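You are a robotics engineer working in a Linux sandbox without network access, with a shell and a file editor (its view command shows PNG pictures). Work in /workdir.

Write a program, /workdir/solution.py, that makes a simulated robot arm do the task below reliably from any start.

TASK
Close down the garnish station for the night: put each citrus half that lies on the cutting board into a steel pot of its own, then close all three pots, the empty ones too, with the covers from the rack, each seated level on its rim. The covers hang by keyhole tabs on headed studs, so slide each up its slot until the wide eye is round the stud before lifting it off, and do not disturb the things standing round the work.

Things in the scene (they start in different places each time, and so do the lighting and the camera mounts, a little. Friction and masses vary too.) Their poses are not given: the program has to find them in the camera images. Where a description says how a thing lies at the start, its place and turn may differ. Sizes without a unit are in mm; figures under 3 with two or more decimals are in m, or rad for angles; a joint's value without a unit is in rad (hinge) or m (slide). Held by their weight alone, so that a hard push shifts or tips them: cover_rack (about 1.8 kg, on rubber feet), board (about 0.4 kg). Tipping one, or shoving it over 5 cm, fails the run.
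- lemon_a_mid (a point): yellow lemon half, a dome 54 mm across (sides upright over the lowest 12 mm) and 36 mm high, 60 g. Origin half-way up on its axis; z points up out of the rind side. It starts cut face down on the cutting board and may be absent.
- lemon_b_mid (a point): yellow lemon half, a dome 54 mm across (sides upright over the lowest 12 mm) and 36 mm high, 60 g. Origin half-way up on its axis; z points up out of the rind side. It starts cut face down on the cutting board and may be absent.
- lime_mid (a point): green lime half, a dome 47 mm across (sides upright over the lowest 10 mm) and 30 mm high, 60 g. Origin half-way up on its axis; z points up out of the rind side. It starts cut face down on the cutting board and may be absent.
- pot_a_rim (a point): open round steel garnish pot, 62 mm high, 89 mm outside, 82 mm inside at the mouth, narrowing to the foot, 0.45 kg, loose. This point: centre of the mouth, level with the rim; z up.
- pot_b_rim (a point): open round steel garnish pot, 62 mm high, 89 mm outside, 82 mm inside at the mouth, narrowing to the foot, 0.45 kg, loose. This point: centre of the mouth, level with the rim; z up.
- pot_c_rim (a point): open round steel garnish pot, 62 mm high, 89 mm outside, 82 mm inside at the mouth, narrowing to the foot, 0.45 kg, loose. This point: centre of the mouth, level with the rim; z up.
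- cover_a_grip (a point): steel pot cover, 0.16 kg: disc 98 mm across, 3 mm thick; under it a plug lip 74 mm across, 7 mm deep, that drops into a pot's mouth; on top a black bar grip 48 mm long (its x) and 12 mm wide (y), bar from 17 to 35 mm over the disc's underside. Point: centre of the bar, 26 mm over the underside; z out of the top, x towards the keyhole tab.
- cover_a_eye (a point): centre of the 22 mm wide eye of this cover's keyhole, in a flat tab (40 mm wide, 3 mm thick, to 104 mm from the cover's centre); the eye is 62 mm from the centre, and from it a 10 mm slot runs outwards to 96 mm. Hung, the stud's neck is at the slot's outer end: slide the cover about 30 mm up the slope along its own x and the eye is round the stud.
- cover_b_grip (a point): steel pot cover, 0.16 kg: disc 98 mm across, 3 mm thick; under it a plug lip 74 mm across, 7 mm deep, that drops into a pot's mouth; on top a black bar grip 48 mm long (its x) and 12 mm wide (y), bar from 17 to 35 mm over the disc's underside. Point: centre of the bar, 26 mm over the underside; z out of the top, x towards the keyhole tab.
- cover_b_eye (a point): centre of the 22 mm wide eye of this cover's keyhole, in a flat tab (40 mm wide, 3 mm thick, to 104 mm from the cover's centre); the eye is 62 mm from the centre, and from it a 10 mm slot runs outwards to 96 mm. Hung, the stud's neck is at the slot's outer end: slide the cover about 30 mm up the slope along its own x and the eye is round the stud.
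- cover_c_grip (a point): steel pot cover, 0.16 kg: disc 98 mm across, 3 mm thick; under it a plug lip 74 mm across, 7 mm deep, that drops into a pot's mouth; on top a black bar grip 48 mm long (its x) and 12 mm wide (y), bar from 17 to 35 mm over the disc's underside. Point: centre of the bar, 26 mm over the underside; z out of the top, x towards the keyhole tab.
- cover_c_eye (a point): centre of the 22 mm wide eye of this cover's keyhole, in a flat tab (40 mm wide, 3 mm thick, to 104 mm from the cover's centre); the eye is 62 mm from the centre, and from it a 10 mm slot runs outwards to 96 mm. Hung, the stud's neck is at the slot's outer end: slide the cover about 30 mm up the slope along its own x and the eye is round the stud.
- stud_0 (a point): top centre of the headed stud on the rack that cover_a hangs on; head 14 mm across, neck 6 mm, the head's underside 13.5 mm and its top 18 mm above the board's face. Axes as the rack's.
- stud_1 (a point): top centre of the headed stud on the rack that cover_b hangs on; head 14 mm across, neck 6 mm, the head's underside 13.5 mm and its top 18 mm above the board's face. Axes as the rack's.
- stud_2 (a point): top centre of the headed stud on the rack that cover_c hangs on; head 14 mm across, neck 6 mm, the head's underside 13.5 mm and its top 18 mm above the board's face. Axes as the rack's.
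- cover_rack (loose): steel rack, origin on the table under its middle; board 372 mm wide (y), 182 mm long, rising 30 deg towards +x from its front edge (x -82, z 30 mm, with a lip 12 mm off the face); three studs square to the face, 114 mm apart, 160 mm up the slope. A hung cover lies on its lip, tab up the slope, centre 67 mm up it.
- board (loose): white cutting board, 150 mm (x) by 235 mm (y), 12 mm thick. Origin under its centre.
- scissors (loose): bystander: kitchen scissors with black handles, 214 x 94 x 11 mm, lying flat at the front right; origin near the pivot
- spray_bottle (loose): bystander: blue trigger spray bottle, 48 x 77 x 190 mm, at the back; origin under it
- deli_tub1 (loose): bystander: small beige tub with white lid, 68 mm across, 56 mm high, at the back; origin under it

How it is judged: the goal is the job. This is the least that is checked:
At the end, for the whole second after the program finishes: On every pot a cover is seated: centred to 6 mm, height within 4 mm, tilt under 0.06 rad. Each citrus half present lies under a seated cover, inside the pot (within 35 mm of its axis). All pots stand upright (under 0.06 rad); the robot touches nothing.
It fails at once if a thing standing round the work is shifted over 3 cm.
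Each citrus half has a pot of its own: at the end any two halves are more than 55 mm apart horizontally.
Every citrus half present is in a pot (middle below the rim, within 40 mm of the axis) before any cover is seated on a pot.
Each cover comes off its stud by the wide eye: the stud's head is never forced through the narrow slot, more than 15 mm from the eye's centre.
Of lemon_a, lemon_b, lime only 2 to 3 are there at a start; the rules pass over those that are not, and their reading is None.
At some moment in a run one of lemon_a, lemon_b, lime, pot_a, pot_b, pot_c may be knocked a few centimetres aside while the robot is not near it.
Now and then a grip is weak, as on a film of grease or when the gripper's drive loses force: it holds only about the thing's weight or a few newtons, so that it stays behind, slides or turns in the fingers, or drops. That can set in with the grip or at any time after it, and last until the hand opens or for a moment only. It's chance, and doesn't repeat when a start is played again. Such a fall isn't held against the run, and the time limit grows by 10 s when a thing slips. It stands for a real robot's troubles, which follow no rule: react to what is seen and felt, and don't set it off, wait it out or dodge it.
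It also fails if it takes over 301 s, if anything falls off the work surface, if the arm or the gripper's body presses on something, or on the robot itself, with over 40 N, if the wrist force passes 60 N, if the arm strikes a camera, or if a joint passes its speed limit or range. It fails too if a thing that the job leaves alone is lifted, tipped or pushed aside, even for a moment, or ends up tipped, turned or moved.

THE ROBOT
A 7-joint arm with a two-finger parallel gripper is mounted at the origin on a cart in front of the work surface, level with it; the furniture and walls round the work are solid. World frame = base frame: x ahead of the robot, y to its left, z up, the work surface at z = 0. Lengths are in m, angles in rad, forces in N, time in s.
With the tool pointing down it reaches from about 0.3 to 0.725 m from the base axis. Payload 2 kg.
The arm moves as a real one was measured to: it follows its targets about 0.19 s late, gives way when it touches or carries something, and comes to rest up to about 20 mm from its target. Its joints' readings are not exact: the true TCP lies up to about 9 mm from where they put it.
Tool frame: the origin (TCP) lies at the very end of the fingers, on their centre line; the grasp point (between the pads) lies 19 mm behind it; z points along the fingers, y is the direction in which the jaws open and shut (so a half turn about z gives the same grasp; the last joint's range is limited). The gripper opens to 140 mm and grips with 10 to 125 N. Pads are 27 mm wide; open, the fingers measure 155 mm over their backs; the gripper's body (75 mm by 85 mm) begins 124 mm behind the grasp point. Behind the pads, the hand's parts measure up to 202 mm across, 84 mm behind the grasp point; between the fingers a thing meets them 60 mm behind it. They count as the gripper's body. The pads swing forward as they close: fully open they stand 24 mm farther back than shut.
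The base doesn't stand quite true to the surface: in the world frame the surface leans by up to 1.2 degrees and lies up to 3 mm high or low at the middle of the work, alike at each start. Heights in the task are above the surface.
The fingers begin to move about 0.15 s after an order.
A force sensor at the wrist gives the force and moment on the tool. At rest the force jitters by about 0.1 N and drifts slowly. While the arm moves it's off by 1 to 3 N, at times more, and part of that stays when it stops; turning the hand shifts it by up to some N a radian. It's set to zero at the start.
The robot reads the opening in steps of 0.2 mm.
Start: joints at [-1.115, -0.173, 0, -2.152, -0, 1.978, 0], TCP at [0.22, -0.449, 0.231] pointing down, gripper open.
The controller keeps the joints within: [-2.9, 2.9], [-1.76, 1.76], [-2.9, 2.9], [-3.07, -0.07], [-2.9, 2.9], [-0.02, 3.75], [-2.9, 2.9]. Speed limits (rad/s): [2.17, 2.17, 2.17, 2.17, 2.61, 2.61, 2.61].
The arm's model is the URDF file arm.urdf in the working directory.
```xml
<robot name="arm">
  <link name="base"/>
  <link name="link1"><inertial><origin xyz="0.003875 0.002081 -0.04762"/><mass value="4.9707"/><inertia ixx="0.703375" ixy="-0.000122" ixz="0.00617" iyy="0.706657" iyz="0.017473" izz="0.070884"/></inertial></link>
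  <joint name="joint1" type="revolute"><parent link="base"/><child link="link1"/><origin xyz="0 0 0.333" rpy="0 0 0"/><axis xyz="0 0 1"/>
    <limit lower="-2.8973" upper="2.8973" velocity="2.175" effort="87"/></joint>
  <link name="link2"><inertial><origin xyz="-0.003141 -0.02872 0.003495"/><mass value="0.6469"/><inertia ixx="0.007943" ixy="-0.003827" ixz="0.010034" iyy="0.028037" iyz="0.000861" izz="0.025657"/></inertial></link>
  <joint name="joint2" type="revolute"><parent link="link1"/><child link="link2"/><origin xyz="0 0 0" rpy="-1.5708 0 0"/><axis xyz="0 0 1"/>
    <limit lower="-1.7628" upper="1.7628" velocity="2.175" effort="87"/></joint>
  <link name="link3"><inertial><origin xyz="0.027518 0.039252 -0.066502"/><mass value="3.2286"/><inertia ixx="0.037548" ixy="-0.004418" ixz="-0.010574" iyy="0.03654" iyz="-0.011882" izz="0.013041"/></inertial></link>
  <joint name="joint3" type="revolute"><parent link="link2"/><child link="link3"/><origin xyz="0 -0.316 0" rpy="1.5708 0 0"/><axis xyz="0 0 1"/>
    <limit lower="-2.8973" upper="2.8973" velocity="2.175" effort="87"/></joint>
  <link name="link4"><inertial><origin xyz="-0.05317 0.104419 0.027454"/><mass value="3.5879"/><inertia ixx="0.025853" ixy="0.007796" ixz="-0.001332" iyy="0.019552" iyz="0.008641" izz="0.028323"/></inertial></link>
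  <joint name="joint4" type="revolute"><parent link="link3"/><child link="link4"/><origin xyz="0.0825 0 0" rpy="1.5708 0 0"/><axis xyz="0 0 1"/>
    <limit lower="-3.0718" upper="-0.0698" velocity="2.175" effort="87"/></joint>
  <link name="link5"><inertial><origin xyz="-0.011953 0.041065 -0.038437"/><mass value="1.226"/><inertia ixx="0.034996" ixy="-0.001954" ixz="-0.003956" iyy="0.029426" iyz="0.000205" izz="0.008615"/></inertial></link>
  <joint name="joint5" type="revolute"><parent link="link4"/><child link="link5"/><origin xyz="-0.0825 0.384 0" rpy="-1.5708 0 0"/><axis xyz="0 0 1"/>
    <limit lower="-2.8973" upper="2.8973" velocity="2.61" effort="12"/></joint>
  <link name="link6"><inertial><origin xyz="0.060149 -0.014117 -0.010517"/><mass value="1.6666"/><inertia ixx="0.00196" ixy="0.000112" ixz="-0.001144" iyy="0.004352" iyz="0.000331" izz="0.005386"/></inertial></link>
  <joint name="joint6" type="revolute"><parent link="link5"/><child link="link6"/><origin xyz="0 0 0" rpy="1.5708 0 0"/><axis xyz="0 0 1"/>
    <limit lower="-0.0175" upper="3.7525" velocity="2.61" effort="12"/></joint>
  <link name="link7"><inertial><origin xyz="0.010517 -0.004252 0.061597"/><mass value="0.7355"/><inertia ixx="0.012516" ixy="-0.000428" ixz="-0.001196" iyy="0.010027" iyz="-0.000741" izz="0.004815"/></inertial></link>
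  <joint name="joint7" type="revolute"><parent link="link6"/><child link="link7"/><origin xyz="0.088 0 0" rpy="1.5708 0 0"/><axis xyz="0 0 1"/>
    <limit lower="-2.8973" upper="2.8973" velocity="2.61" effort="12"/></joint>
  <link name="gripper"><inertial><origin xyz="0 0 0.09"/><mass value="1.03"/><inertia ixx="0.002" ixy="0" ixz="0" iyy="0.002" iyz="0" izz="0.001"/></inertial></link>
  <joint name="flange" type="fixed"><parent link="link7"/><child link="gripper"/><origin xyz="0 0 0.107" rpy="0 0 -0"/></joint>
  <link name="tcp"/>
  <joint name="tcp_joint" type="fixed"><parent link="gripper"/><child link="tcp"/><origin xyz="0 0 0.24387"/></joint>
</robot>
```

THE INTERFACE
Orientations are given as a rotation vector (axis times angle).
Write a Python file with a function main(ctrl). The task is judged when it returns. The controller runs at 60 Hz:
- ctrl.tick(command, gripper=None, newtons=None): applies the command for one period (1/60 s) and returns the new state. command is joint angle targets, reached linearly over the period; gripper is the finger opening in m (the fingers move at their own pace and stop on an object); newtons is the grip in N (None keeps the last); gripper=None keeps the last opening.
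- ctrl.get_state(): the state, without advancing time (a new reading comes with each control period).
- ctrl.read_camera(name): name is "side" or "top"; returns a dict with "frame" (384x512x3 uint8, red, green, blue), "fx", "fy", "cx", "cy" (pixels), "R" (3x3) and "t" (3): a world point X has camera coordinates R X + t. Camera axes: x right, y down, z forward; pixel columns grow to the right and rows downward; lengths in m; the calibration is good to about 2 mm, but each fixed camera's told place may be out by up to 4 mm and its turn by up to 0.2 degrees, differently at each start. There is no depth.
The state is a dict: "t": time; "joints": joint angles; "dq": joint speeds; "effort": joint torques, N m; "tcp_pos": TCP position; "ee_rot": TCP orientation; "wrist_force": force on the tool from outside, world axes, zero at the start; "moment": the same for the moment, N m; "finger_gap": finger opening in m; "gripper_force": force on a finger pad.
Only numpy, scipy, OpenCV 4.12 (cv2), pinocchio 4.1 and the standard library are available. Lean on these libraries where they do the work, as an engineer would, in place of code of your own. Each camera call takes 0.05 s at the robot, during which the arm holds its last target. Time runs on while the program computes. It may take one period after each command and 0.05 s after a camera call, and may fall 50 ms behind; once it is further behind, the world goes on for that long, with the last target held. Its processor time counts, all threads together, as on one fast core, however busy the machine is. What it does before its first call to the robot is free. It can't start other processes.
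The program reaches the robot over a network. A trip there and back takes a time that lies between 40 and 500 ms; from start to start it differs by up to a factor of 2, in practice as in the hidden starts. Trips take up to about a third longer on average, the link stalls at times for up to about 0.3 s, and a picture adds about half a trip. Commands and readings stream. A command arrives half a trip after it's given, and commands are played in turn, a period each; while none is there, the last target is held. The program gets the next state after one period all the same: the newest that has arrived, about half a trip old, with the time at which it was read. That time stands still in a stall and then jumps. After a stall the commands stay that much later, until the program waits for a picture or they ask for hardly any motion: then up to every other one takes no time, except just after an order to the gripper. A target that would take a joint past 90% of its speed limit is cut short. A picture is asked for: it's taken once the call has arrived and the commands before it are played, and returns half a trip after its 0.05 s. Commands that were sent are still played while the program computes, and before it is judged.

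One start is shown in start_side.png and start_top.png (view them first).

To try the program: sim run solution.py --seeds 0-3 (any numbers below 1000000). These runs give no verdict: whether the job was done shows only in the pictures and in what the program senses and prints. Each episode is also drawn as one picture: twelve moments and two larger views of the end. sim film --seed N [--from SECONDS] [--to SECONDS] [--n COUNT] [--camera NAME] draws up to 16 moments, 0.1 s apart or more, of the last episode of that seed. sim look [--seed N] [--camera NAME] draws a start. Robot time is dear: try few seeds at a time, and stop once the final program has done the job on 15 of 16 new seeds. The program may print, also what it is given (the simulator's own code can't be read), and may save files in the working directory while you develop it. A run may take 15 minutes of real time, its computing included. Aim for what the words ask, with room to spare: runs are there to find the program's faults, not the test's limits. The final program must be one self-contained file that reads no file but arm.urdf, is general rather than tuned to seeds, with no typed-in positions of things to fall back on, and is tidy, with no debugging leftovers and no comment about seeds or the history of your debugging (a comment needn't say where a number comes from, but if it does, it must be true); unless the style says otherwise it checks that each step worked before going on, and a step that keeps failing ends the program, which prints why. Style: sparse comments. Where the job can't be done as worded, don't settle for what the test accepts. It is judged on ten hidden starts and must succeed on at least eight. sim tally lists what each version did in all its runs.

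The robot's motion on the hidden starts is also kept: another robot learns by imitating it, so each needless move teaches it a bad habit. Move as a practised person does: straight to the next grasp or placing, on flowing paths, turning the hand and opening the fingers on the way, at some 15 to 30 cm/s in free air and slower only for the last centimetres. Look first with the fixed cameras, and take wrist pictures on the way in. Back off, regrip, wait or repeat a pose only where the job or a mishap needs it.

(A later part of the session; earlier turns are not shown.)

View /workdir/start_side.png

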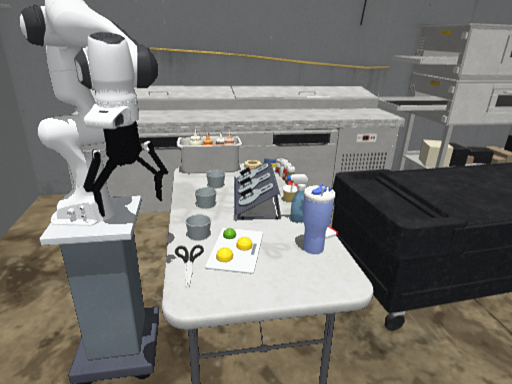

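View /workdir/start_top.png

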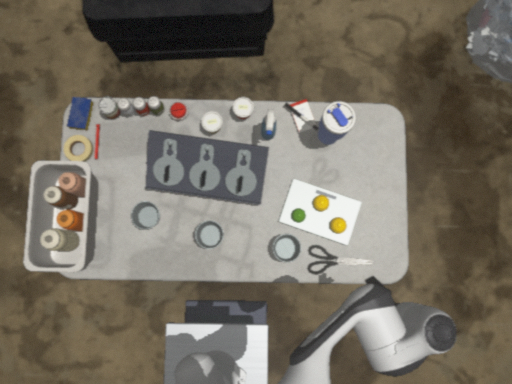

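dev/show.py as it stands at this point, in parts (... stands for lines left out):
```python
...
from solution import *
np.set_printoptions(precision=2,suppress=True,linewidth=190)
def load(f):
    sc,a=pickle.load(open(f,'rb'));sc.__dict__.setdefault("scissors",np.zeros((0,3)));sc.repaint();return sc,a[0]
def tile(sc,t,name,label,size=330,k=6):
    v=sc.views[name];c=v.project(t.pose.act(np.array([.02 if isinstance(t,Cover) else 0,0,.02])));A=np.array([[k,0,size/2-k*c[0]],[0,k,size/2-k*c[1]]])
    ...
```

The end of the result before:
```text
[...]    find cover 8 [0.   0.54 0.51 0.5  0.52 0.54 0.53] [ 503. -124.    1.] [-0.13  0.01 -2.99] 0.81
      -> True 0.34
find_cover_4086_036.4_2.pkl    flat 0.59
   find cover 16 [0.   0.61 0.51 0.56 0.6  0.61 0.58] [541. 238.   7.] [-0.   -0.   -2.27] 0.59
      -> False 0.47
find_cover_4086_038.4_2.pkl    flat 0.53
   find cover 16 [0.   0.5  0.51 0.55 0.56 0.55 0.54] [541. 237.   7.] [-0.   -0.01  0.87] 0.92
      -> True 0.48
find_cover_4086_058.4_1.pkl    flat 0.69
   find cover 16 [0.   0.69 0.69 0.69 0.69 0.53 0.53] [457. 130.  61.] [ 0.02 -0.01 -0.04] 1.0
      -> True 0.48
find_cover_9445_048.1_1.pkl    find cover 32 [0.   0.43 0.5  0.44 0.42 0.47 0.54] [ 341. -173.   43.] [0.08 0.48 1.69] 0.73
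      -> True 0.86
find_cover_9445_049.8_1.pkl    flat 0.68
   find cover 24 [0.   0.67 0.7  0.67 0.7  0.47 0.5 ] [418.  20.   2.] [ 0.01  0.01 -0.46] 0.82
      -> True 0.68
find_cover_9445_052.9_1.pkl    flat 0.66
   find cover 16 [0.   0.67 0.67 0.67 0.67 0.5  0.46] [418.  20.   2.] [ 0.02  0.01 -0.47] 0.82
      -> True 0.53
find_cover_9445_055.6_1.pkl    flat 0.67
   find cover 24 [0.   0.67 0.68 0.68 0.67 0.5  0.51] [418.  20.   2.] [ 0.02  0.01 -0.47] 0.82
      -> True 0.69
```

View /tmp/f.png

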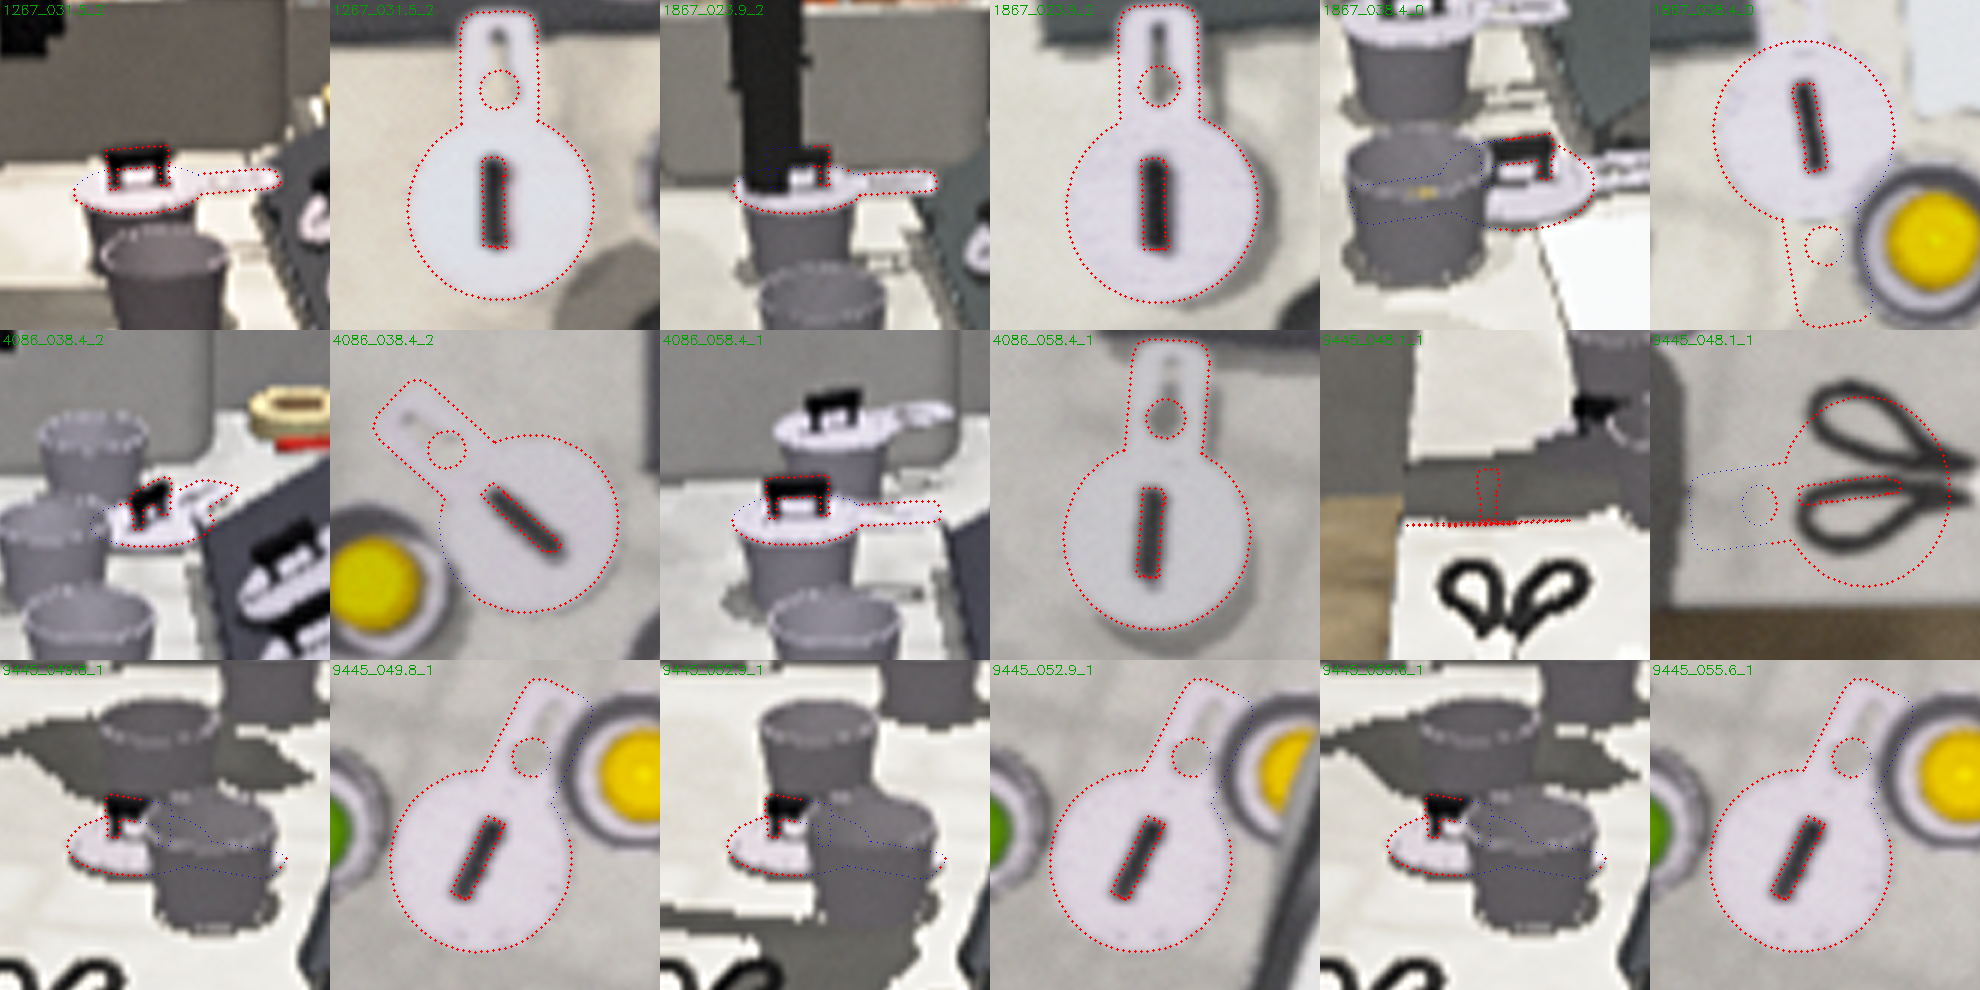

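```bash
cd /workdir; python3 dev/sig.py 1267 15.5 23; python3 dev/full.py 1267 14 22; cp /tmp/f.png /tmp/f1.png; python3 dev/full.py 8419 29 36;  python3 -c "
import cv2,numpy as np
cv2.imwrite('/tmp/f.png',np.vstack([cv2.imread('/tmp/f1.png')[:960],cv2.imread('/tmp/f.png')[:960]]))"
```

View /tmp/f.png

View /tmp/p.png

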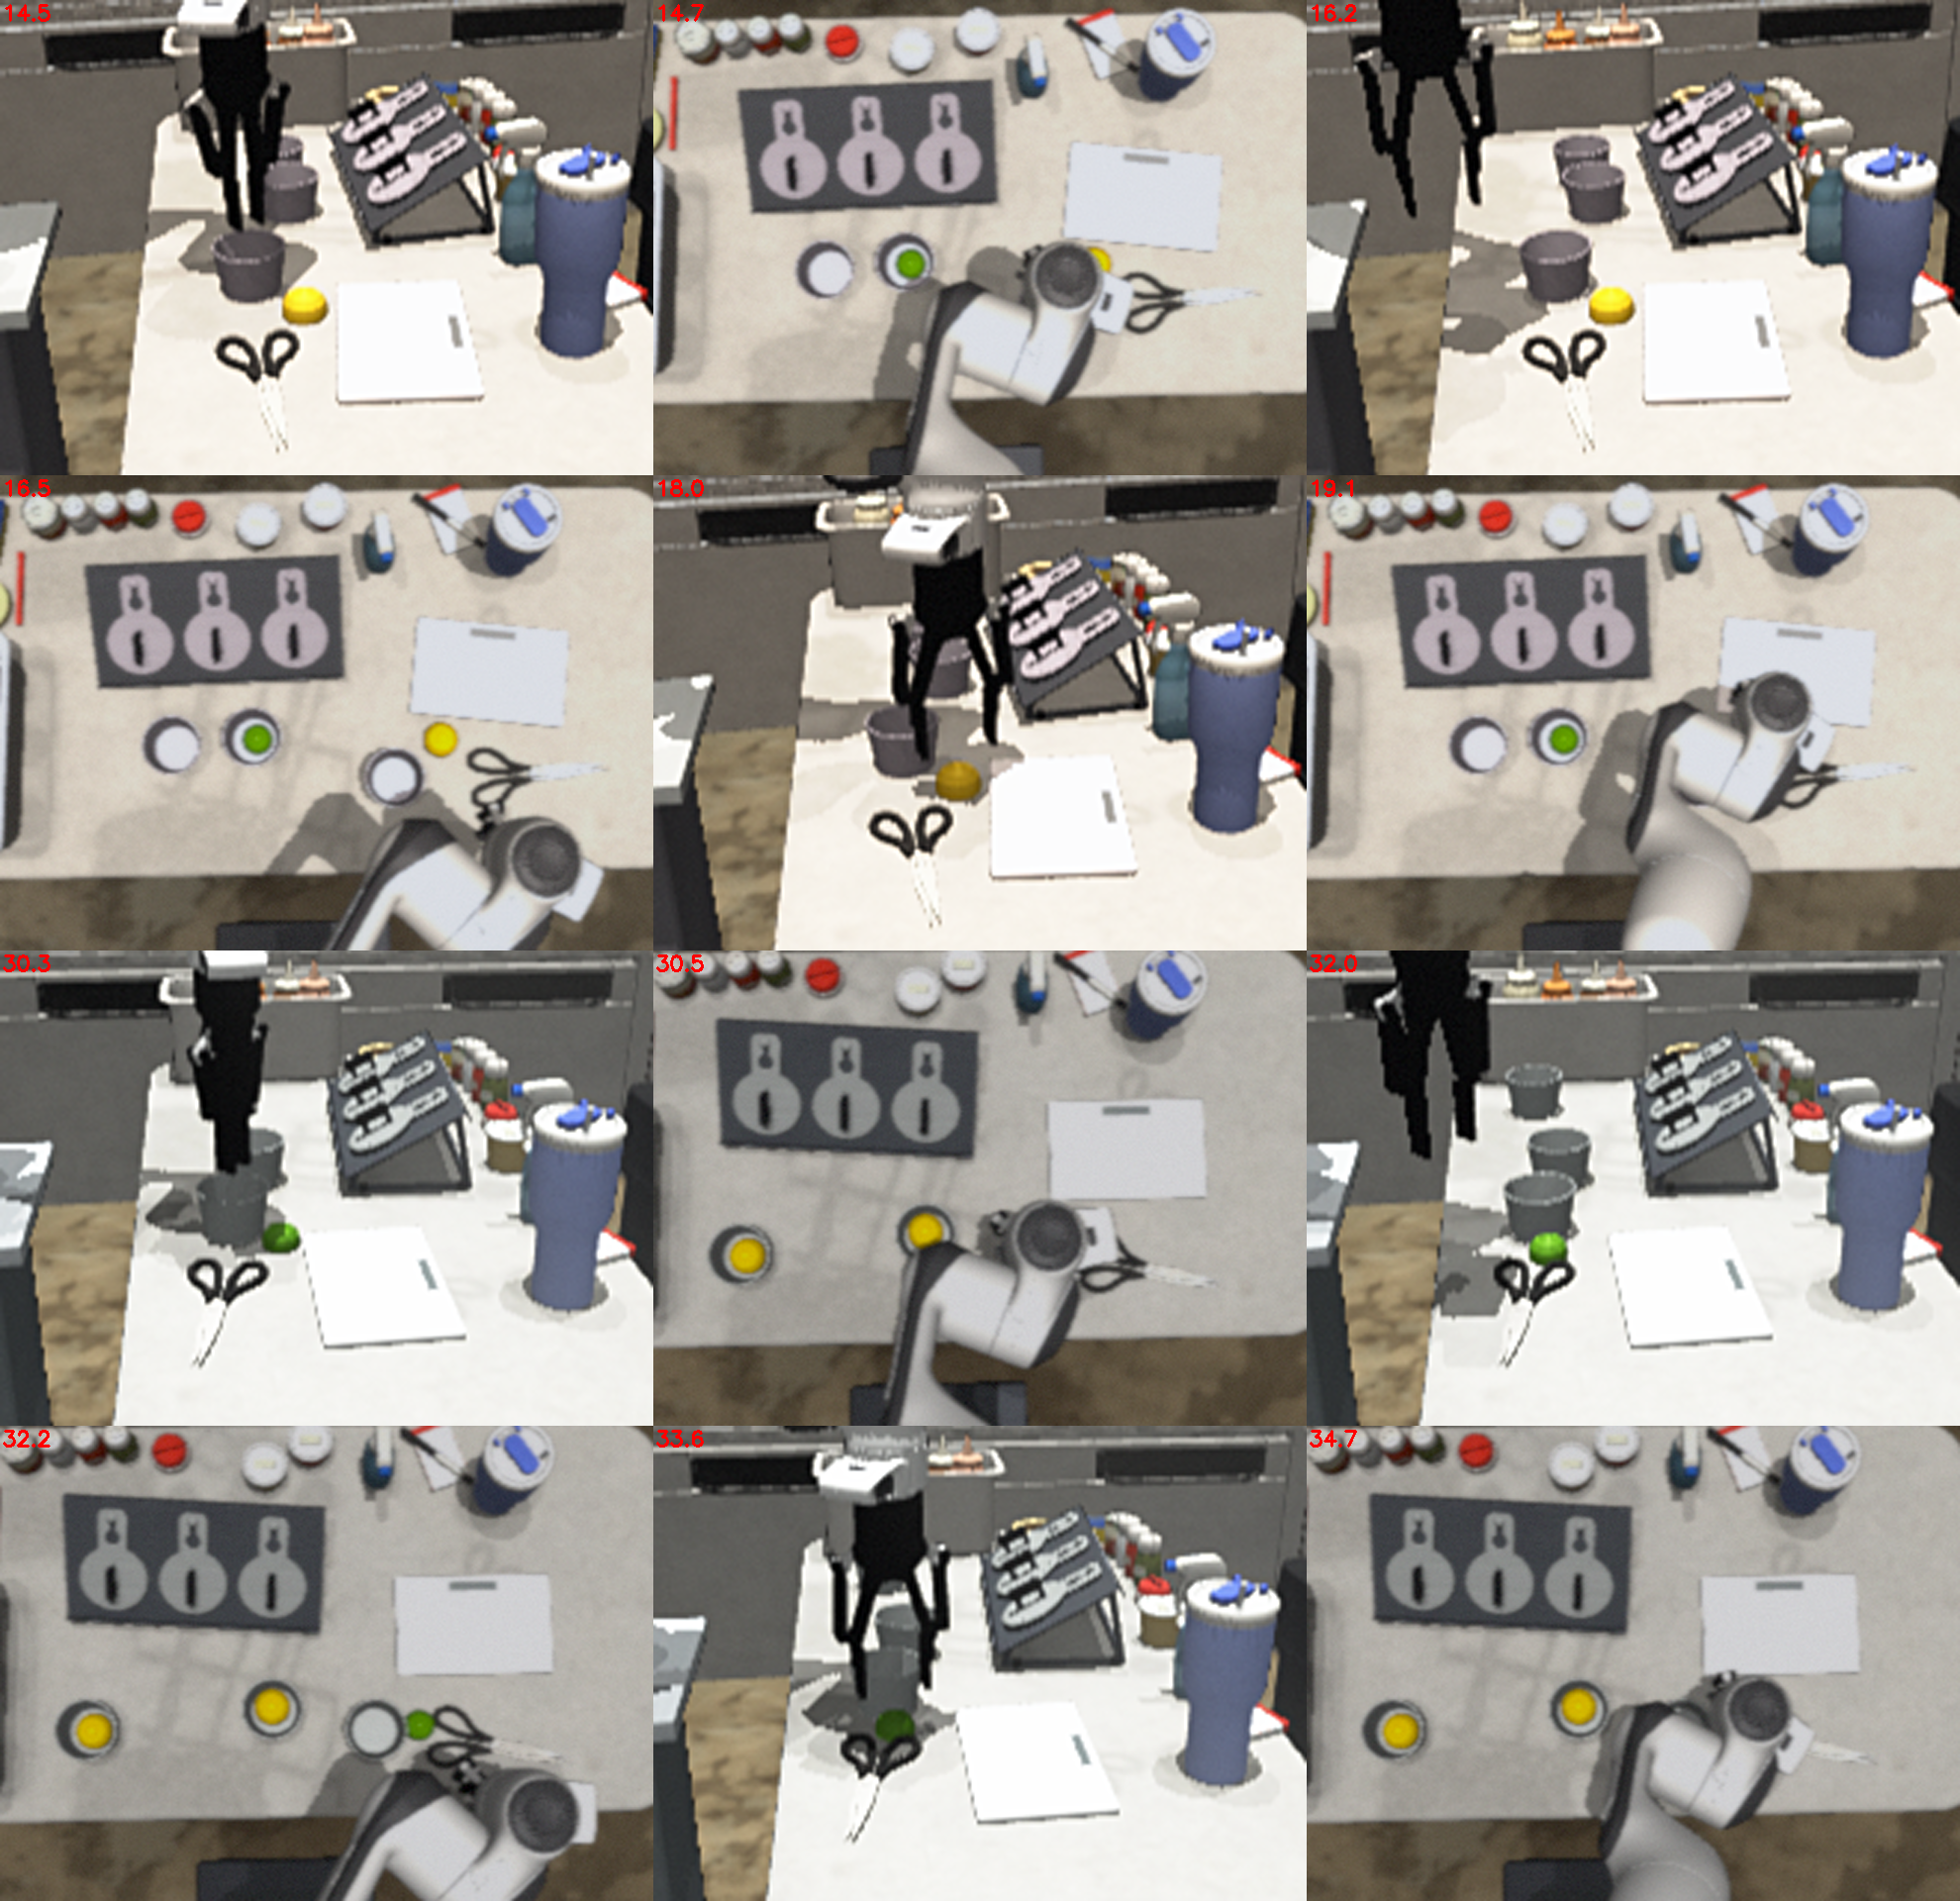

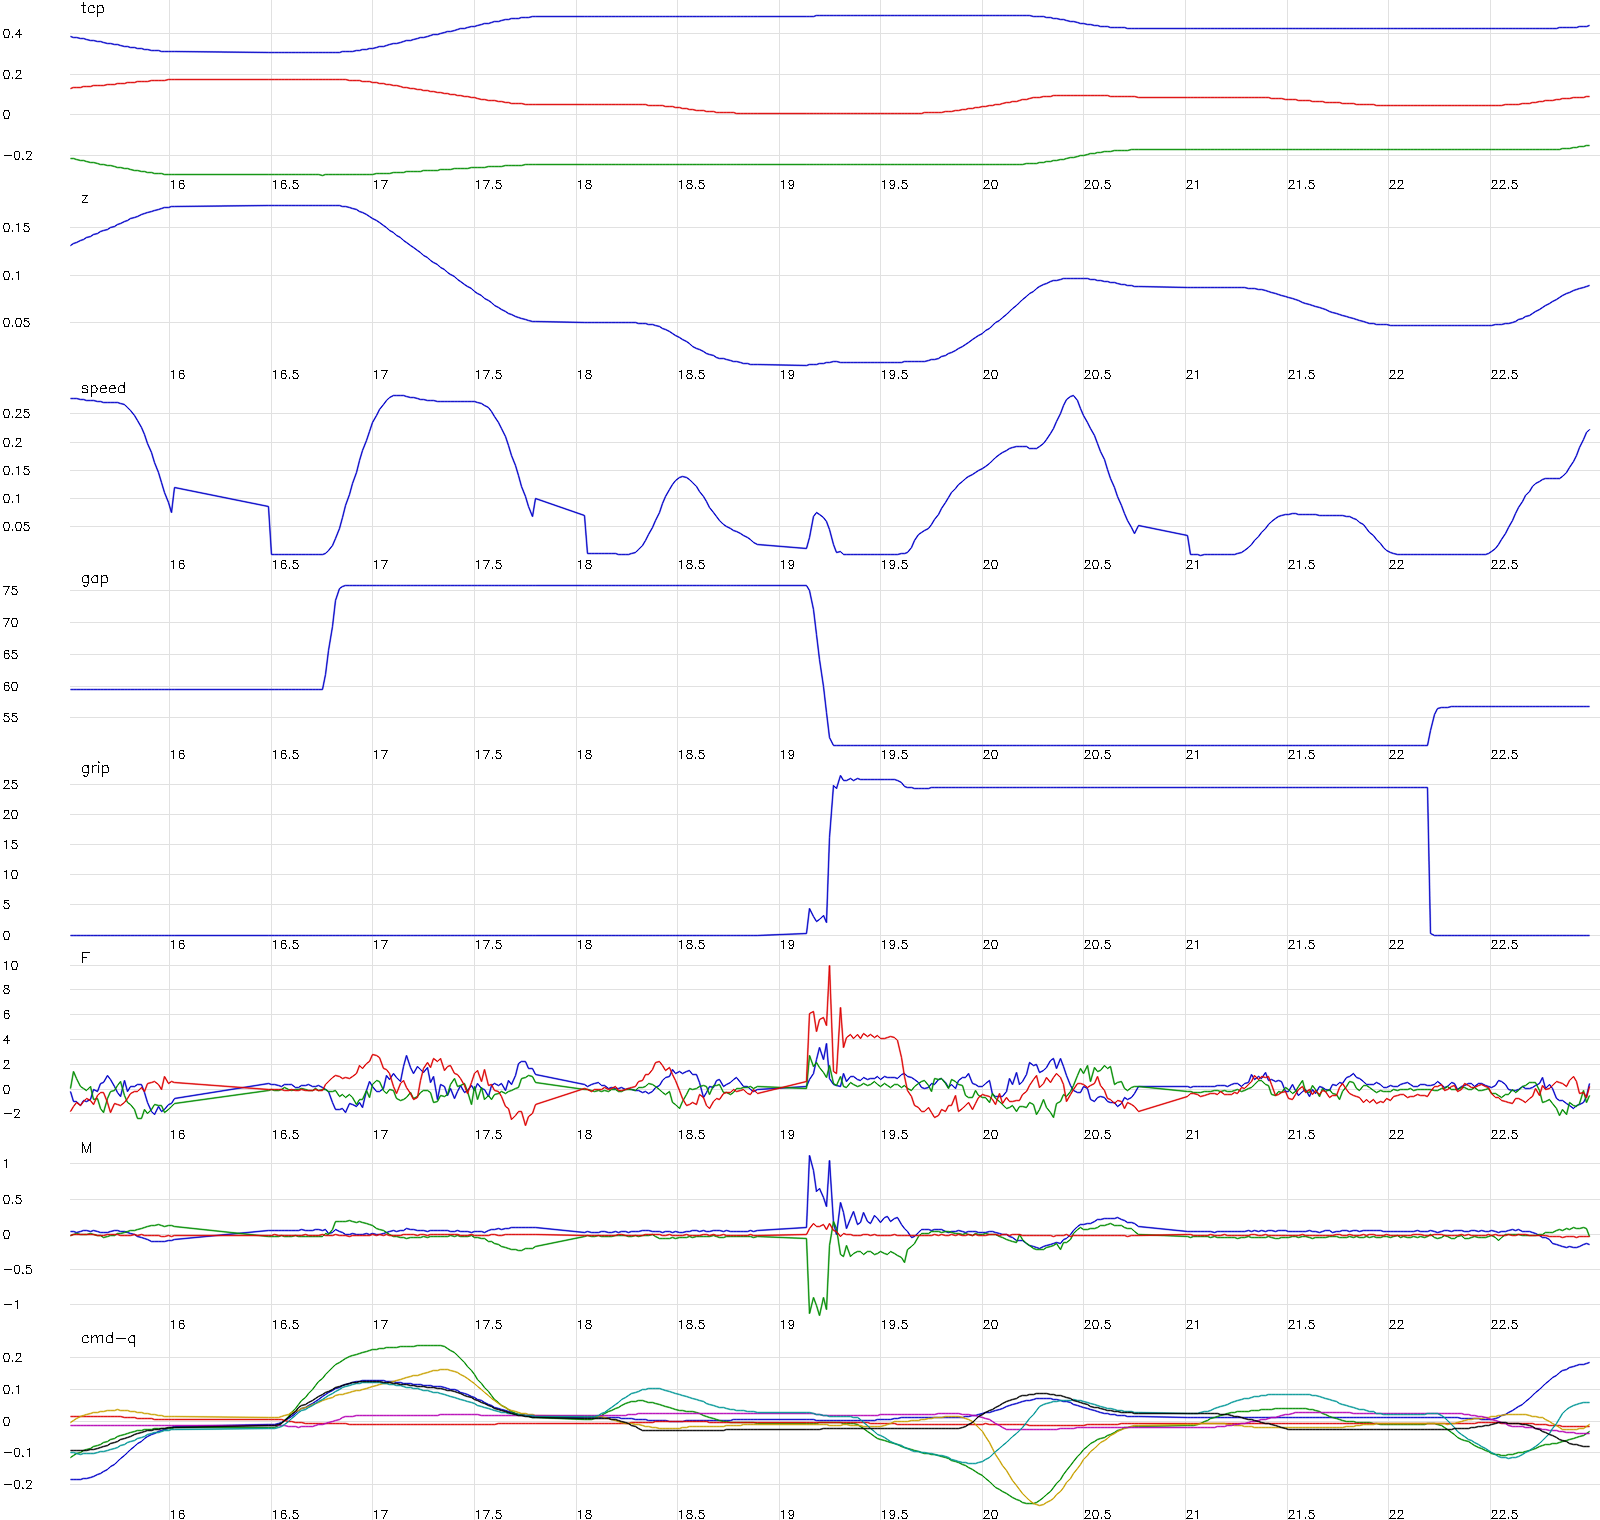

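```bash
cd /workdir; python3 - <<'E'
exec(open('/workdir/dev/ed.py').read())
# colour edges
rep('''        self.paint([])
''','''        self.tint = 2 * cv2.GaussianBlur(self.rgb[..., 2] - self.rgb[..., 1], (0, 0), 0.9)
        self.paint([])
''')
cut("    def sample(self","    def response(",'''    def channel(self, kinds):
        return self.citrus if COLOURED in kinds else self.grey

''')
rep('''        def at(offset):
            return self.sample(pixels + offset * normals, kinds)

        rise = at(0.75) - at(-0.75)
        result = np.where(kinds == EITHER, np.abs(rise),
                          np.where((kinds == BRIGHT) | (kinds == COLOURED), -rise, rise))
''','''        def at(offset, image=self.channel(kinds)):
            return sampled(image, pixels + offset * normals)

        rise = at(0.75) - at(-0.75)
        result = np.where((kinds == BRIGHT) | (kinds == COLOURED), -rise, rise)
        if EITHER in kinds:
            change = np.maximum(np.abs(rise), np.abs(at(1, self.tint) - at(-1, self.tint)) - 4)
            result = np.where(kinds == EITHER, change, result)
''')
rep("askew = np.abs(self.sample(pixels + along, outline.kinds) - self.sample(pixels - along, outline.kinds))","image = self.channel(outline.kinds)\n        askew = np.abs(sampled(image, pixels + along) - sampled(image, pixels - along))")
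rep('''class View:''','''def sampled(image, pixels):
    return cv2.remap(image, pixels.astype(np.float32), None, cv2.INTER_LINEAR, borderMode=cv2.BORDER_REPLICATE)


class View:''')
rep('''        pixels = self.project(cells).reshape(len(PLAN_X), len(PLAN_Y), 2).astype(np.float32)
        return cv2.remap(self.grey, pixels, None, cv2.INTER_LINEAR, borderMode=cv2.BORDER_REPLICATE)''','''        return sampled(self.grey, self.project(cells).reshape(len(PLAN_X), len(PLAN_Y), 2))''')
rep("supports = self.supports(cover, rotations, positions, 0.7)","supports = self.supports(cover, rotations, positions, 0.9)")
rep('''            fits.append((self.fit(cover, FREE, 3), cover.local))
        support, cover.local = max(fits, key=lambda entry: entry[0])
        support = self.lay_flat(cover, support)
''','''            self.fit(cover, FREE, 3)
            fits.append((self.support(cover, 0.9) - 0.1 * self.cuts_a_pot(cover), cover.local))
        cover.local = max(fits, key=lambda entry: entry[0])[1]
        support = self.lay_flat(cover) if trials else 0
''')
rep('''    def support(self, thing):
        return self.supports(thing, thing.pose.rotation, thing.position[None])[0]''','''    def support(self, thing, least_seen=0.4):
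        return self.supports(thing, thing.pose.rotation, thing.position[None], least_seen)[0]''')
rep('''
        def support():
            return self.supports(cover, cover.pose.rotation, cover.position[None], 0.8)[0]

''','')
rep("        here = support()\n        if here > 0.5:\n            return before, 0.0\n","")
rep('''        before, start = cover.local, cover.pose
''','''        before, start, here = cover.local, cover.pose, self.support(cover, 0.8)
        if here > 0.5:
            return before, 0.0
''')
rep("cover.local, support() - here","cover.local, self.support(cover, 0.8) - here")
rep("np.arange(-21, 13, 3) * MM, np.arange(-15, 1, 3) * MM","np.arange(-21, 19, 3) * MM, np.arange(-21, 1, 3) * MM")
rep('''    def lay_flat(self, cover, support):
        """Prefer a pose square to the table or the rack if it fits about as well."""
        before, bar = cover.local, cover.pose.act(BAR_CENTRE)''','''    def cuts_a_pot(self, cover):
        points = placed(cover.pose, cover.cloud)
        low = points[points[:, 2] < POT_HEIGHT - 0.02]
        return any(np.any(np.abs(flat_distance(low, pot.position) - 30 * MM) < 3 * MM) for pot in self.pots)

    def lay_flat(self, cover):
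        """Prefer a pose square to the table or the rack if it fits about as well; returns the support."""
        before, bar, support = cover.local, cover.pose.act(BAR_CENTRE), self.support(cover)''')
rep("if support < 0.5 or self.visible_share(cover, \"top\") < 0.7:","if support < 0.45 or self.visible_share(cover, \"top\") < 0.55:")
# contents derived from the things
rep('''    def __init__(self, *frame):
        super().__init__(*frame)
        self.citrus = self.cover = None

''','')
rep('''    def see(self, shots''','''    def citrus_in(self, pot):
        return next((half for half in self.citrus if half.pot is pot), None)

    def cover_on(self, pot):
        return next((cover for cover in self.covers if cover.pot is pot), None)

    def see(self, shots''')
rep("        half.pot, pot.citrus = pot, half\n","        half.pot = pot\n")
rep('''        if thing.pot:
            setattr(thing.pot, "citrus" if thing in self.citrus else "cover", None)
''','')
rep("                if pot.citrus:\n","                if self.citrus_in(pot):\n")
cut("        for pot in self.pots:\n            if not pot.cover","        top = self.views[\"top\"]\n        filled",'''        for pot in [] if self.lost else self.pots:
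            if cover := self.cover_on(pot):
                if self.visible_share(cover, "top") > 0.7 and self.support(cover) < 0.3:
                    self.follow_closed_pot(cover)
            elif self.visible_share(pot, "top") > 0.8 and self.seems_moved(pot):
                self.find_pot(pot, 0.4)
''')
rep("if half.pot in filled and half.pot:","if half.pot and half.pot in filled:")
rep("    def check_seat(",'''    def follow_closed_pot(self, cover):
        """Find a knocked pot by the cover that went with it."""
        pot, top = cover.pot, self.views["top"]
        fits = [(0.5, cover.pose)]
        for pixel, yaw in list(self.bar_sightings(cover)):
            for heading in (yaw, yaw + np.pi):
                bar = top.at_height(pixel, pot.position[2] + POT_HEIGHT + BAR_CENTRE[2])
                cover.put(self.surface.pose * self.on_surface(bar, POT_HEIGHT, heading))
                fits.append((self.fit(cover, RESTS * (1, 1, 0, 0, 0, 1)), cover.pose))
        support, at = max(fits, key=lambda entry: entry[0])
        print('   follow closed', round(support,2), np.round((at.translation-pot.position)*1e3))
        if flat_distance(at.translation, pot.position) > 15 * MM:
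            pot.local = self.on_surface(at.translation)
        cover.put(at)

    def check_seat(''')
cut("    def seat_of(","# ---------------------------------------------------------------- motion",'''    def seat_of(self, cover):
        """The pot on which a cover lies seated, if it does."""
        pot = min((pot for pot in self.pots if self.cover_on(pot) in (None, cover)),
                  key=lambda pot: flat_distance(pot.position, cover.position))
        local = pot.pose.actInv(cover.pose)
        offset, rise = np.linalg.norm(local.translation[:2]), local.translation[2] - POT_HEIGHT
        print('   seat', np.round(local.translation*1e3,1), round(tilt_of(local),3))
        if not (-4.5 * MM < rise < 2 * MM and tilt_of(local) < 0.06):
            return None
        # A level cover at rim height far off its pot's last place has been knocked along with it.
        if 15 * MM < offset < KNOCK_RANGE:
            pot.local = self.on_surface(cover.position)
            return pot
        return pot if offset < 5.5 * MM else None

    def seat(self, cover, pot):
        cover.pot = pot
        cover.loosen(FIXED, pot)


''')
rep("return here < 0.1 or here < 0.35 and self.best_place(pot, 0.06)[0] > here + 0.18","return here < 0.1 or here < 0.6 and self.best_place(pot, 0.06 if here < 0.35 else 0.01)[0] > here + 0.18")
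rep("REACH = (0.27, 0.76)","REACH = (0.27, 0.79)")
rep('''            beside_rack = np.any(np.abs(self.rack.pose.actInv(point)[:2]) > (0.11, 0.21))
            if within_reach(point) and beside_rack and''','''            x, y, _ = self.rack.pose.actInv(point)
            off_rack = x < -0.11 or x < 0.11 and abs(y) > 0.21
            if within_reach(point) and off_rack and''')
# job
rep("ATTEMPTS = 5","ATTEMPTS = 6")
cut("    def run(self):","    def next_thing(",'''    def run(self):
        self.first_look()
        scene = self.scene
        while True:
            thing = self.next_thing()
            try:
                if thing in scene.lost:
                    self.find_lost(thing)
                elif thing in scene.citrus:
                    self.pot_citrus(thing)
                elif thing in scene.covers:
                    self.close_pot(thing)
                elif self.all_seated():
                    return
            except Mishap as mishap:
                self.note(thing, mishap)
                self.let_go()

''')
rep('''        if thing in scene.covers and (pot := scene.seat_of(thing)) and not pot.cover:
            scene.seat(thing, pot)
''','''        if thing in scene.covers and (pot := scene.seat_of(thing)):
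            scene.seat(thing, pot)
        scene.repaint()
        scene.review()
''')
rep('''        under_way = False

        def watch(leg):
            nonlocal under_way
            under_way = leg >= len(way_out)
            self.check_load()
            if opening and under_way:
                arm.opening = opening

        if arm.move(*legs, limit=[TOUCH if leg.speed < BRISK else 2.5 * TOUCH for leg in legs], watch=watch):
            return
        self.way_out = [Leg(backed(arm.tool, 0.045), BRISK)]
        if not (self.load and under_way):''','''
        def watch(leg):
            self.check_load()
            if opening and leg >= len(way_out):
                arm.opening = opening

        if arm.move(*legs, limit=[TOUCH if leg.speed < BRISK else BUMP for leg in legs], watch=watch):
            return
        self.way_out = [Leg(backed(arm.tool, 0.045), BRISK)]
        if not self.load or flat_distance(arm.tool.translation, start.translation) < 0.05:''')
rep("TOUCH = 6.0\n","")
rep("JOINT_PACE = 1.3\n","JOINT_PACE = 1.3\nTOUCH, PRESS, BUMP = 6.0, 9.0, 11.0\n")
s=s.replace("limit=1.5 * TOUCH","limit=PRESS").replace("limit=15.0","limit=BUMP")
rep('''            self.scene.lose(load)
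''','''            self.arm.hold(0.5, lambda: self.arm.gap > self.arm.opening - MM)
            self.scene.lose(load)
''')
cut("    def deliver(","    def pick_citrus(",'''    def deliver(self, pot, aim, lower):
        """Carry the load over the pot and lower it, measuring the pot again if that goes wrong.

        aim() gives the tool pose as a function of height over the rim; lower() names any trouble.
        """
        scene = self.scene
        for attempt in itertools.count():
            over = aim()
            self.travel(over(HOVER))
            self.look("side")
            self.check_load()
            trouble = "the pot has moved" if not attempt and scene.seems_moved(pot) else lower(over)
            if not trouble:
                return
            self.note(pot, trouble)
            if not self.step_aside(placed(pot.pose, ring(0.1, 0.05, 12)), lambda: scene.find_pot(pot)):
                raise Failure("a pot cannot be found")

    # ---- citrus

    def pot_citrus(self, half):
        """The farthest pot needed is filled first, so that no half is carried over a full one."""
        arm, scene = self.arm, self.scene
        empty = sorted((pot for pot in scene.pots if not scene.citrus_in(pot)), key=lambda pot: pot.position[1])
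        pot = empty[sum(not other.pot for other in scene.citrus) - 1]
        self.pick_citrus(half)
        # The pot narrows, so the fingers go only as deep as leaves them room to open.
        depth = np.interp(self.load_width, (45 * MM, 52 * MM), (26 * MM, 12 * MM))

        def aim():
            yaw = yaw_of(arm.tool)
            return lambda height: pot.pose * pose((POT_HEIGHT + height) * Z, yaw) * DOWN

        def lower(over):
            arm.move(Leg(over(-depth), 0.07), blend=0.35, limit=TOUCH)
            arm.hold(0.4, lambda: pot.pose.actInv(arm.tool.translation)[2] < POT_HEIGHT - 6 * MM)
            self.way_out = [Leg(over(HOVER), BRISK)]
            if pot.pose.actInv(arm.tool.translation)[2] > POT_HEIGHT - 6 * MM:
                return "the citrus half met the pot's rim"
            return None

        self.deliver(pot, aim, lower)
        self.open_fingers(self.load_width + 6 * MM)
        scene.stow(half, pot)

''')
rep('''        opening = 2 * half.radius + 22 * MM

        def grasp''','''
        def grasp''')
cut("        obstacles, cloud, now = self.obstacles(half)","        half.rested = half.local\n        self.travel",'''        def merit(yaw, slack):
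            room = clearance(obstacles, hands[slack], [grasp(yaw)], 0.016)
            return room + 0.4 * slack - 0.004 * abs(yaw - now)

        obstacles, now = self.obstacles(half), yaw_of(arm.tool)
        hands = {slack: hand_cloud(2 * half.radius + slack) for slack in (12 * MM, 22 * MM)}
        yaws = [yaw for yaw in now + np.radians(np.arange(-170, 181, 10)) if -1.9 < wrapped(yaw) < 1.3]
        yaw, slack = max(itertools.product(yaws, hands), key=lambda choice: merit(*choice))
''')
rep("self.travel(backed(grasp(yaw), 45 * MM), opening)","self.travel(backed(grasp(yaw), 45 * MM), 2 * half.radius + slack)")
rep("open_pots = [pot for pot in scene.pots if not pot.cover]","open_pots = [pot for pot in scene.pots if not scene.cover_on(pot)]")
cut("        yaw = self.tab_direction(cover, pot)","        self.way_out = [Leg(backed(arm.tool, 42",'''
        def aim():
            yaw = self.tab_direction(cover, pot)
            return lambda height: pot.pose * pose((POT_HEIGHT + height) * Z, yaw) * cover.local.inverse()

        self.deliver(pot, aim, lambda over: self.lower_cover(cover, pot, over))
        self.open_fingers(COVER_OPENING)
        cover.put(pot.pose * pose(POT_HEIGHT * Z, yaw_of(cover.pose)))
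        scene.seat(cover, pot)
''')
rep("self.obstacles(cover, pot, pot.citrus)","self.obstacles(cover, pot, self.scene.citrus_in(pot))")
rep("if -4.5 * MM < rise() < 3 * MM and arm.force[2] - hanging > 0.8:","resting = arm.force[2] - hanging > 0.8 and (rise() > -4.5 * MM or not arm.gripping)\n        if resting and rise() < 3 * MM:")
rep("        print('   moved?', list(self.views), round(here,2))\n","        if here < 0.3: print('   moved?', list(self.views), round(here,2))\n")
save()
E
sed -i 's/sc.repaint();return/sc.repaint()\n    for v in sc.views.values(): v.tint=2*cv2.GaussianBlur(v.rgb[...,2]-v.rgb[...,1],(0,0),.9)\n    return/' dev/show.py; python3 dev/ev.py find_cover; python3 dev/ev.py in_hand | grep -o 'in_hand_p.*'; python3 dev/ev.py check_seat_[148] | grep 'seat \['; python3 dev/ev.py seems | grep -c True;  sim run dev/cap.py --seeds 100-123 | grep -c ran
```

```text
find_cover_1267_031.5_2.pkl    flat 0.71
   find cover 32 [0.   0.73 0.73 0.73 0.73 0.6  0.57] [472. 161.  60.] [ 0.02 -0.01  0.02] 1.0
      -> True 0.95
find_cover_1867_023.9_2.pkl    flat 0.77
   find cover 8 [0.   0.71 0.71 0.71 0.71 0.51 0.5 ] [441. 199.  61.] [ 0.02 -0.01  0.03] 1.0
      -> True 0.36
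find_cover_1867_038.4_0.pkl    flat 0.72
   find cover 8 [0.   0.6  0.61 0.61 0.61 0.38 0.38] [ 504. -127.    2.] [ 0.01 -0.03  0.1 ] 0.92
      -> True 0.35
find_cover_4086_036.4_2.pkl    flat 0.58
   find cover 16 [0.   0.53 0.59 0.6  0.6  0.51 0.42] [540. 238.   6.] [-0.   -0.    0.88] 0.91
      -> True 0.52
find_cover_4086_038.4_2.pkl    flat 0.56
   find cover 16 [0.   0.52 0.53 0.58 0.58 0.51 0.51] [541. 237.   7.] [-0.   -0.    0.87] 0.92
      -> True 0.53
find_cover_4086_058.4_1.pkl    flat 0.7
   find cover 16 [0.   0.7  0.7  0.69 0.7  0.53 0.53] [457. 130.  61.] [ 0.02 -0.01 -0.04] 1.0
      -> True 0.55
find_cover_9445_048.1_1.pkl    find cover 32 [0.   0.5  0.44 0.42 0.47 0.3  0.28] [ 343. -173.   42.] [-0.05 -0.48 -1.4 ] 1.0
      -> True 0.94
find_cover_9445_049.8_1.pkl    flat 0.7
   find cover 24 [0.   0.51 0.52 0.51 0.51 0.41 0.45] [418.  20.   2.] [ 0.01  0.01 -0.46] 0.82
      -> True 0.69
find_cover_9445_052.9_1.pkl    flat 0.68
   find cover 16 [0.   0.52 0.51 0.51 0.52 0.46 0.4 ] [418.  20.   2.] [ 0.01  0.02 -0.46] 0.82
      -> True 0.53
find_cover_9445_055.6_1.pkl    flat 0.71
   find cover 24 [0.   0.51 0.52 0.51 0.51 0.46 0.41] [418.  20.   3.] [ 0.01  0.01 -0.46] 0.82
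      -> True 0.69
in_hand_pose_1267_037.5_1.pkl    in hand 0.46 0.03 [ 0.3 -1.3 15.8]
in_hand_pose_1267_044.4_0.pkl    in hand 0.15 0.5 [   8.5  -26.6 -212.1]
in_hand_pose_1867_029.3_1.pkl    in hand 0.35 -0.0 [  0.2  -1.  -21.9]
in_hand_pose_1867_046.3_0.pkl    in hand 0.42 0.02 [-1.2  0.6 11.9]
in_hand_pose_2237_035.5_2.pkl       ->  0.0
in_hand_pose_2237_042.2_1.pkl    in hand 0.46 0.0 [  0.4   0.4 -30.5]
in_hand_pose_2237_049.0_0.pkl    in hand 0.41 0.0 [  0.1   0.3 -11.2]
in_hand_pose_4086_048.1_2.pkl    in hand 0.36 0.04 [ -0.6   0.  -23.1]
in_hand_pose_4086_064.8_0.pkl    in hand 0.48 0.0 [  0.5  -0.6 -18.3]
in_hand_pose_4750_021.6_2.pkl    in hand 0.36 0.05 [ -2.1  -0.6 -26.6]
in_hand_pose_4750_028.7_1.pkl    in hand 0.41 0.01 [  0.8  -1.4 -17.7]
in_hand_pose_4750_035.4_0.pkl       ->  0.0
in_hand_pose_8419_047.7_2.pkl    in hand 0.47 0.03 [-0.2  0.3 29.7]
in_hand_pose_8419_054.8_1.pkl       ->  0.0
in_hand_pose_8419_061.6_0.pkl    in hand 0.18 0.43 [ 16.8 -20.3  63.9]
in_hand_pose_8419_066.8_0.pkl    in hand 0.38 0.22 [ -2.8  -7.9 202.8]
in_hand_pose_9445_032.6_2.pkl    in hand 0.4 -0.0 [ 0.2 -0.9 -0.5]
in_hand_pose_9445_043.5_1.pkl    in hand 0.24 0.17 [   3.6    3.3 -215.7]
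in_hand_pose_9657_039.2_2.pkl    in hand 0.48 0.01 [  0.5   0.9 -21.6]
   seat [ 1.3  0.6 59.4] 0.031
   seat [ 2.4 -0.6 60.5] 0.013
   seat [-0.5 -0.1 59.9] 0.023
   seat [ 2.9 -1.  60.4] 0.006
   seat [ 2.4 -0.6 61.7] 0.026
   seat [ 0.1  0.  62.2] 0.019
   seat [ 2.3 -0.5 60.7] 0.015
   seat [ 0.5  0.2 60.9] 0.033
   seat [ 0.5 -0.9 61.3] 0.015
   seat [ 1.2 -0.8 61.6] 0.014
   seat [ 2.1 -0.5 60.8] 0.025
   seat [-0.3 -0.3 61.5] 0.015
   seat [ 1.5  0.5 60.7] 0.032
   seat [ 3.7  0.1 60.4] 0.002
   seat [ 2.9  1.1 62.1] 0.024
5
24
```

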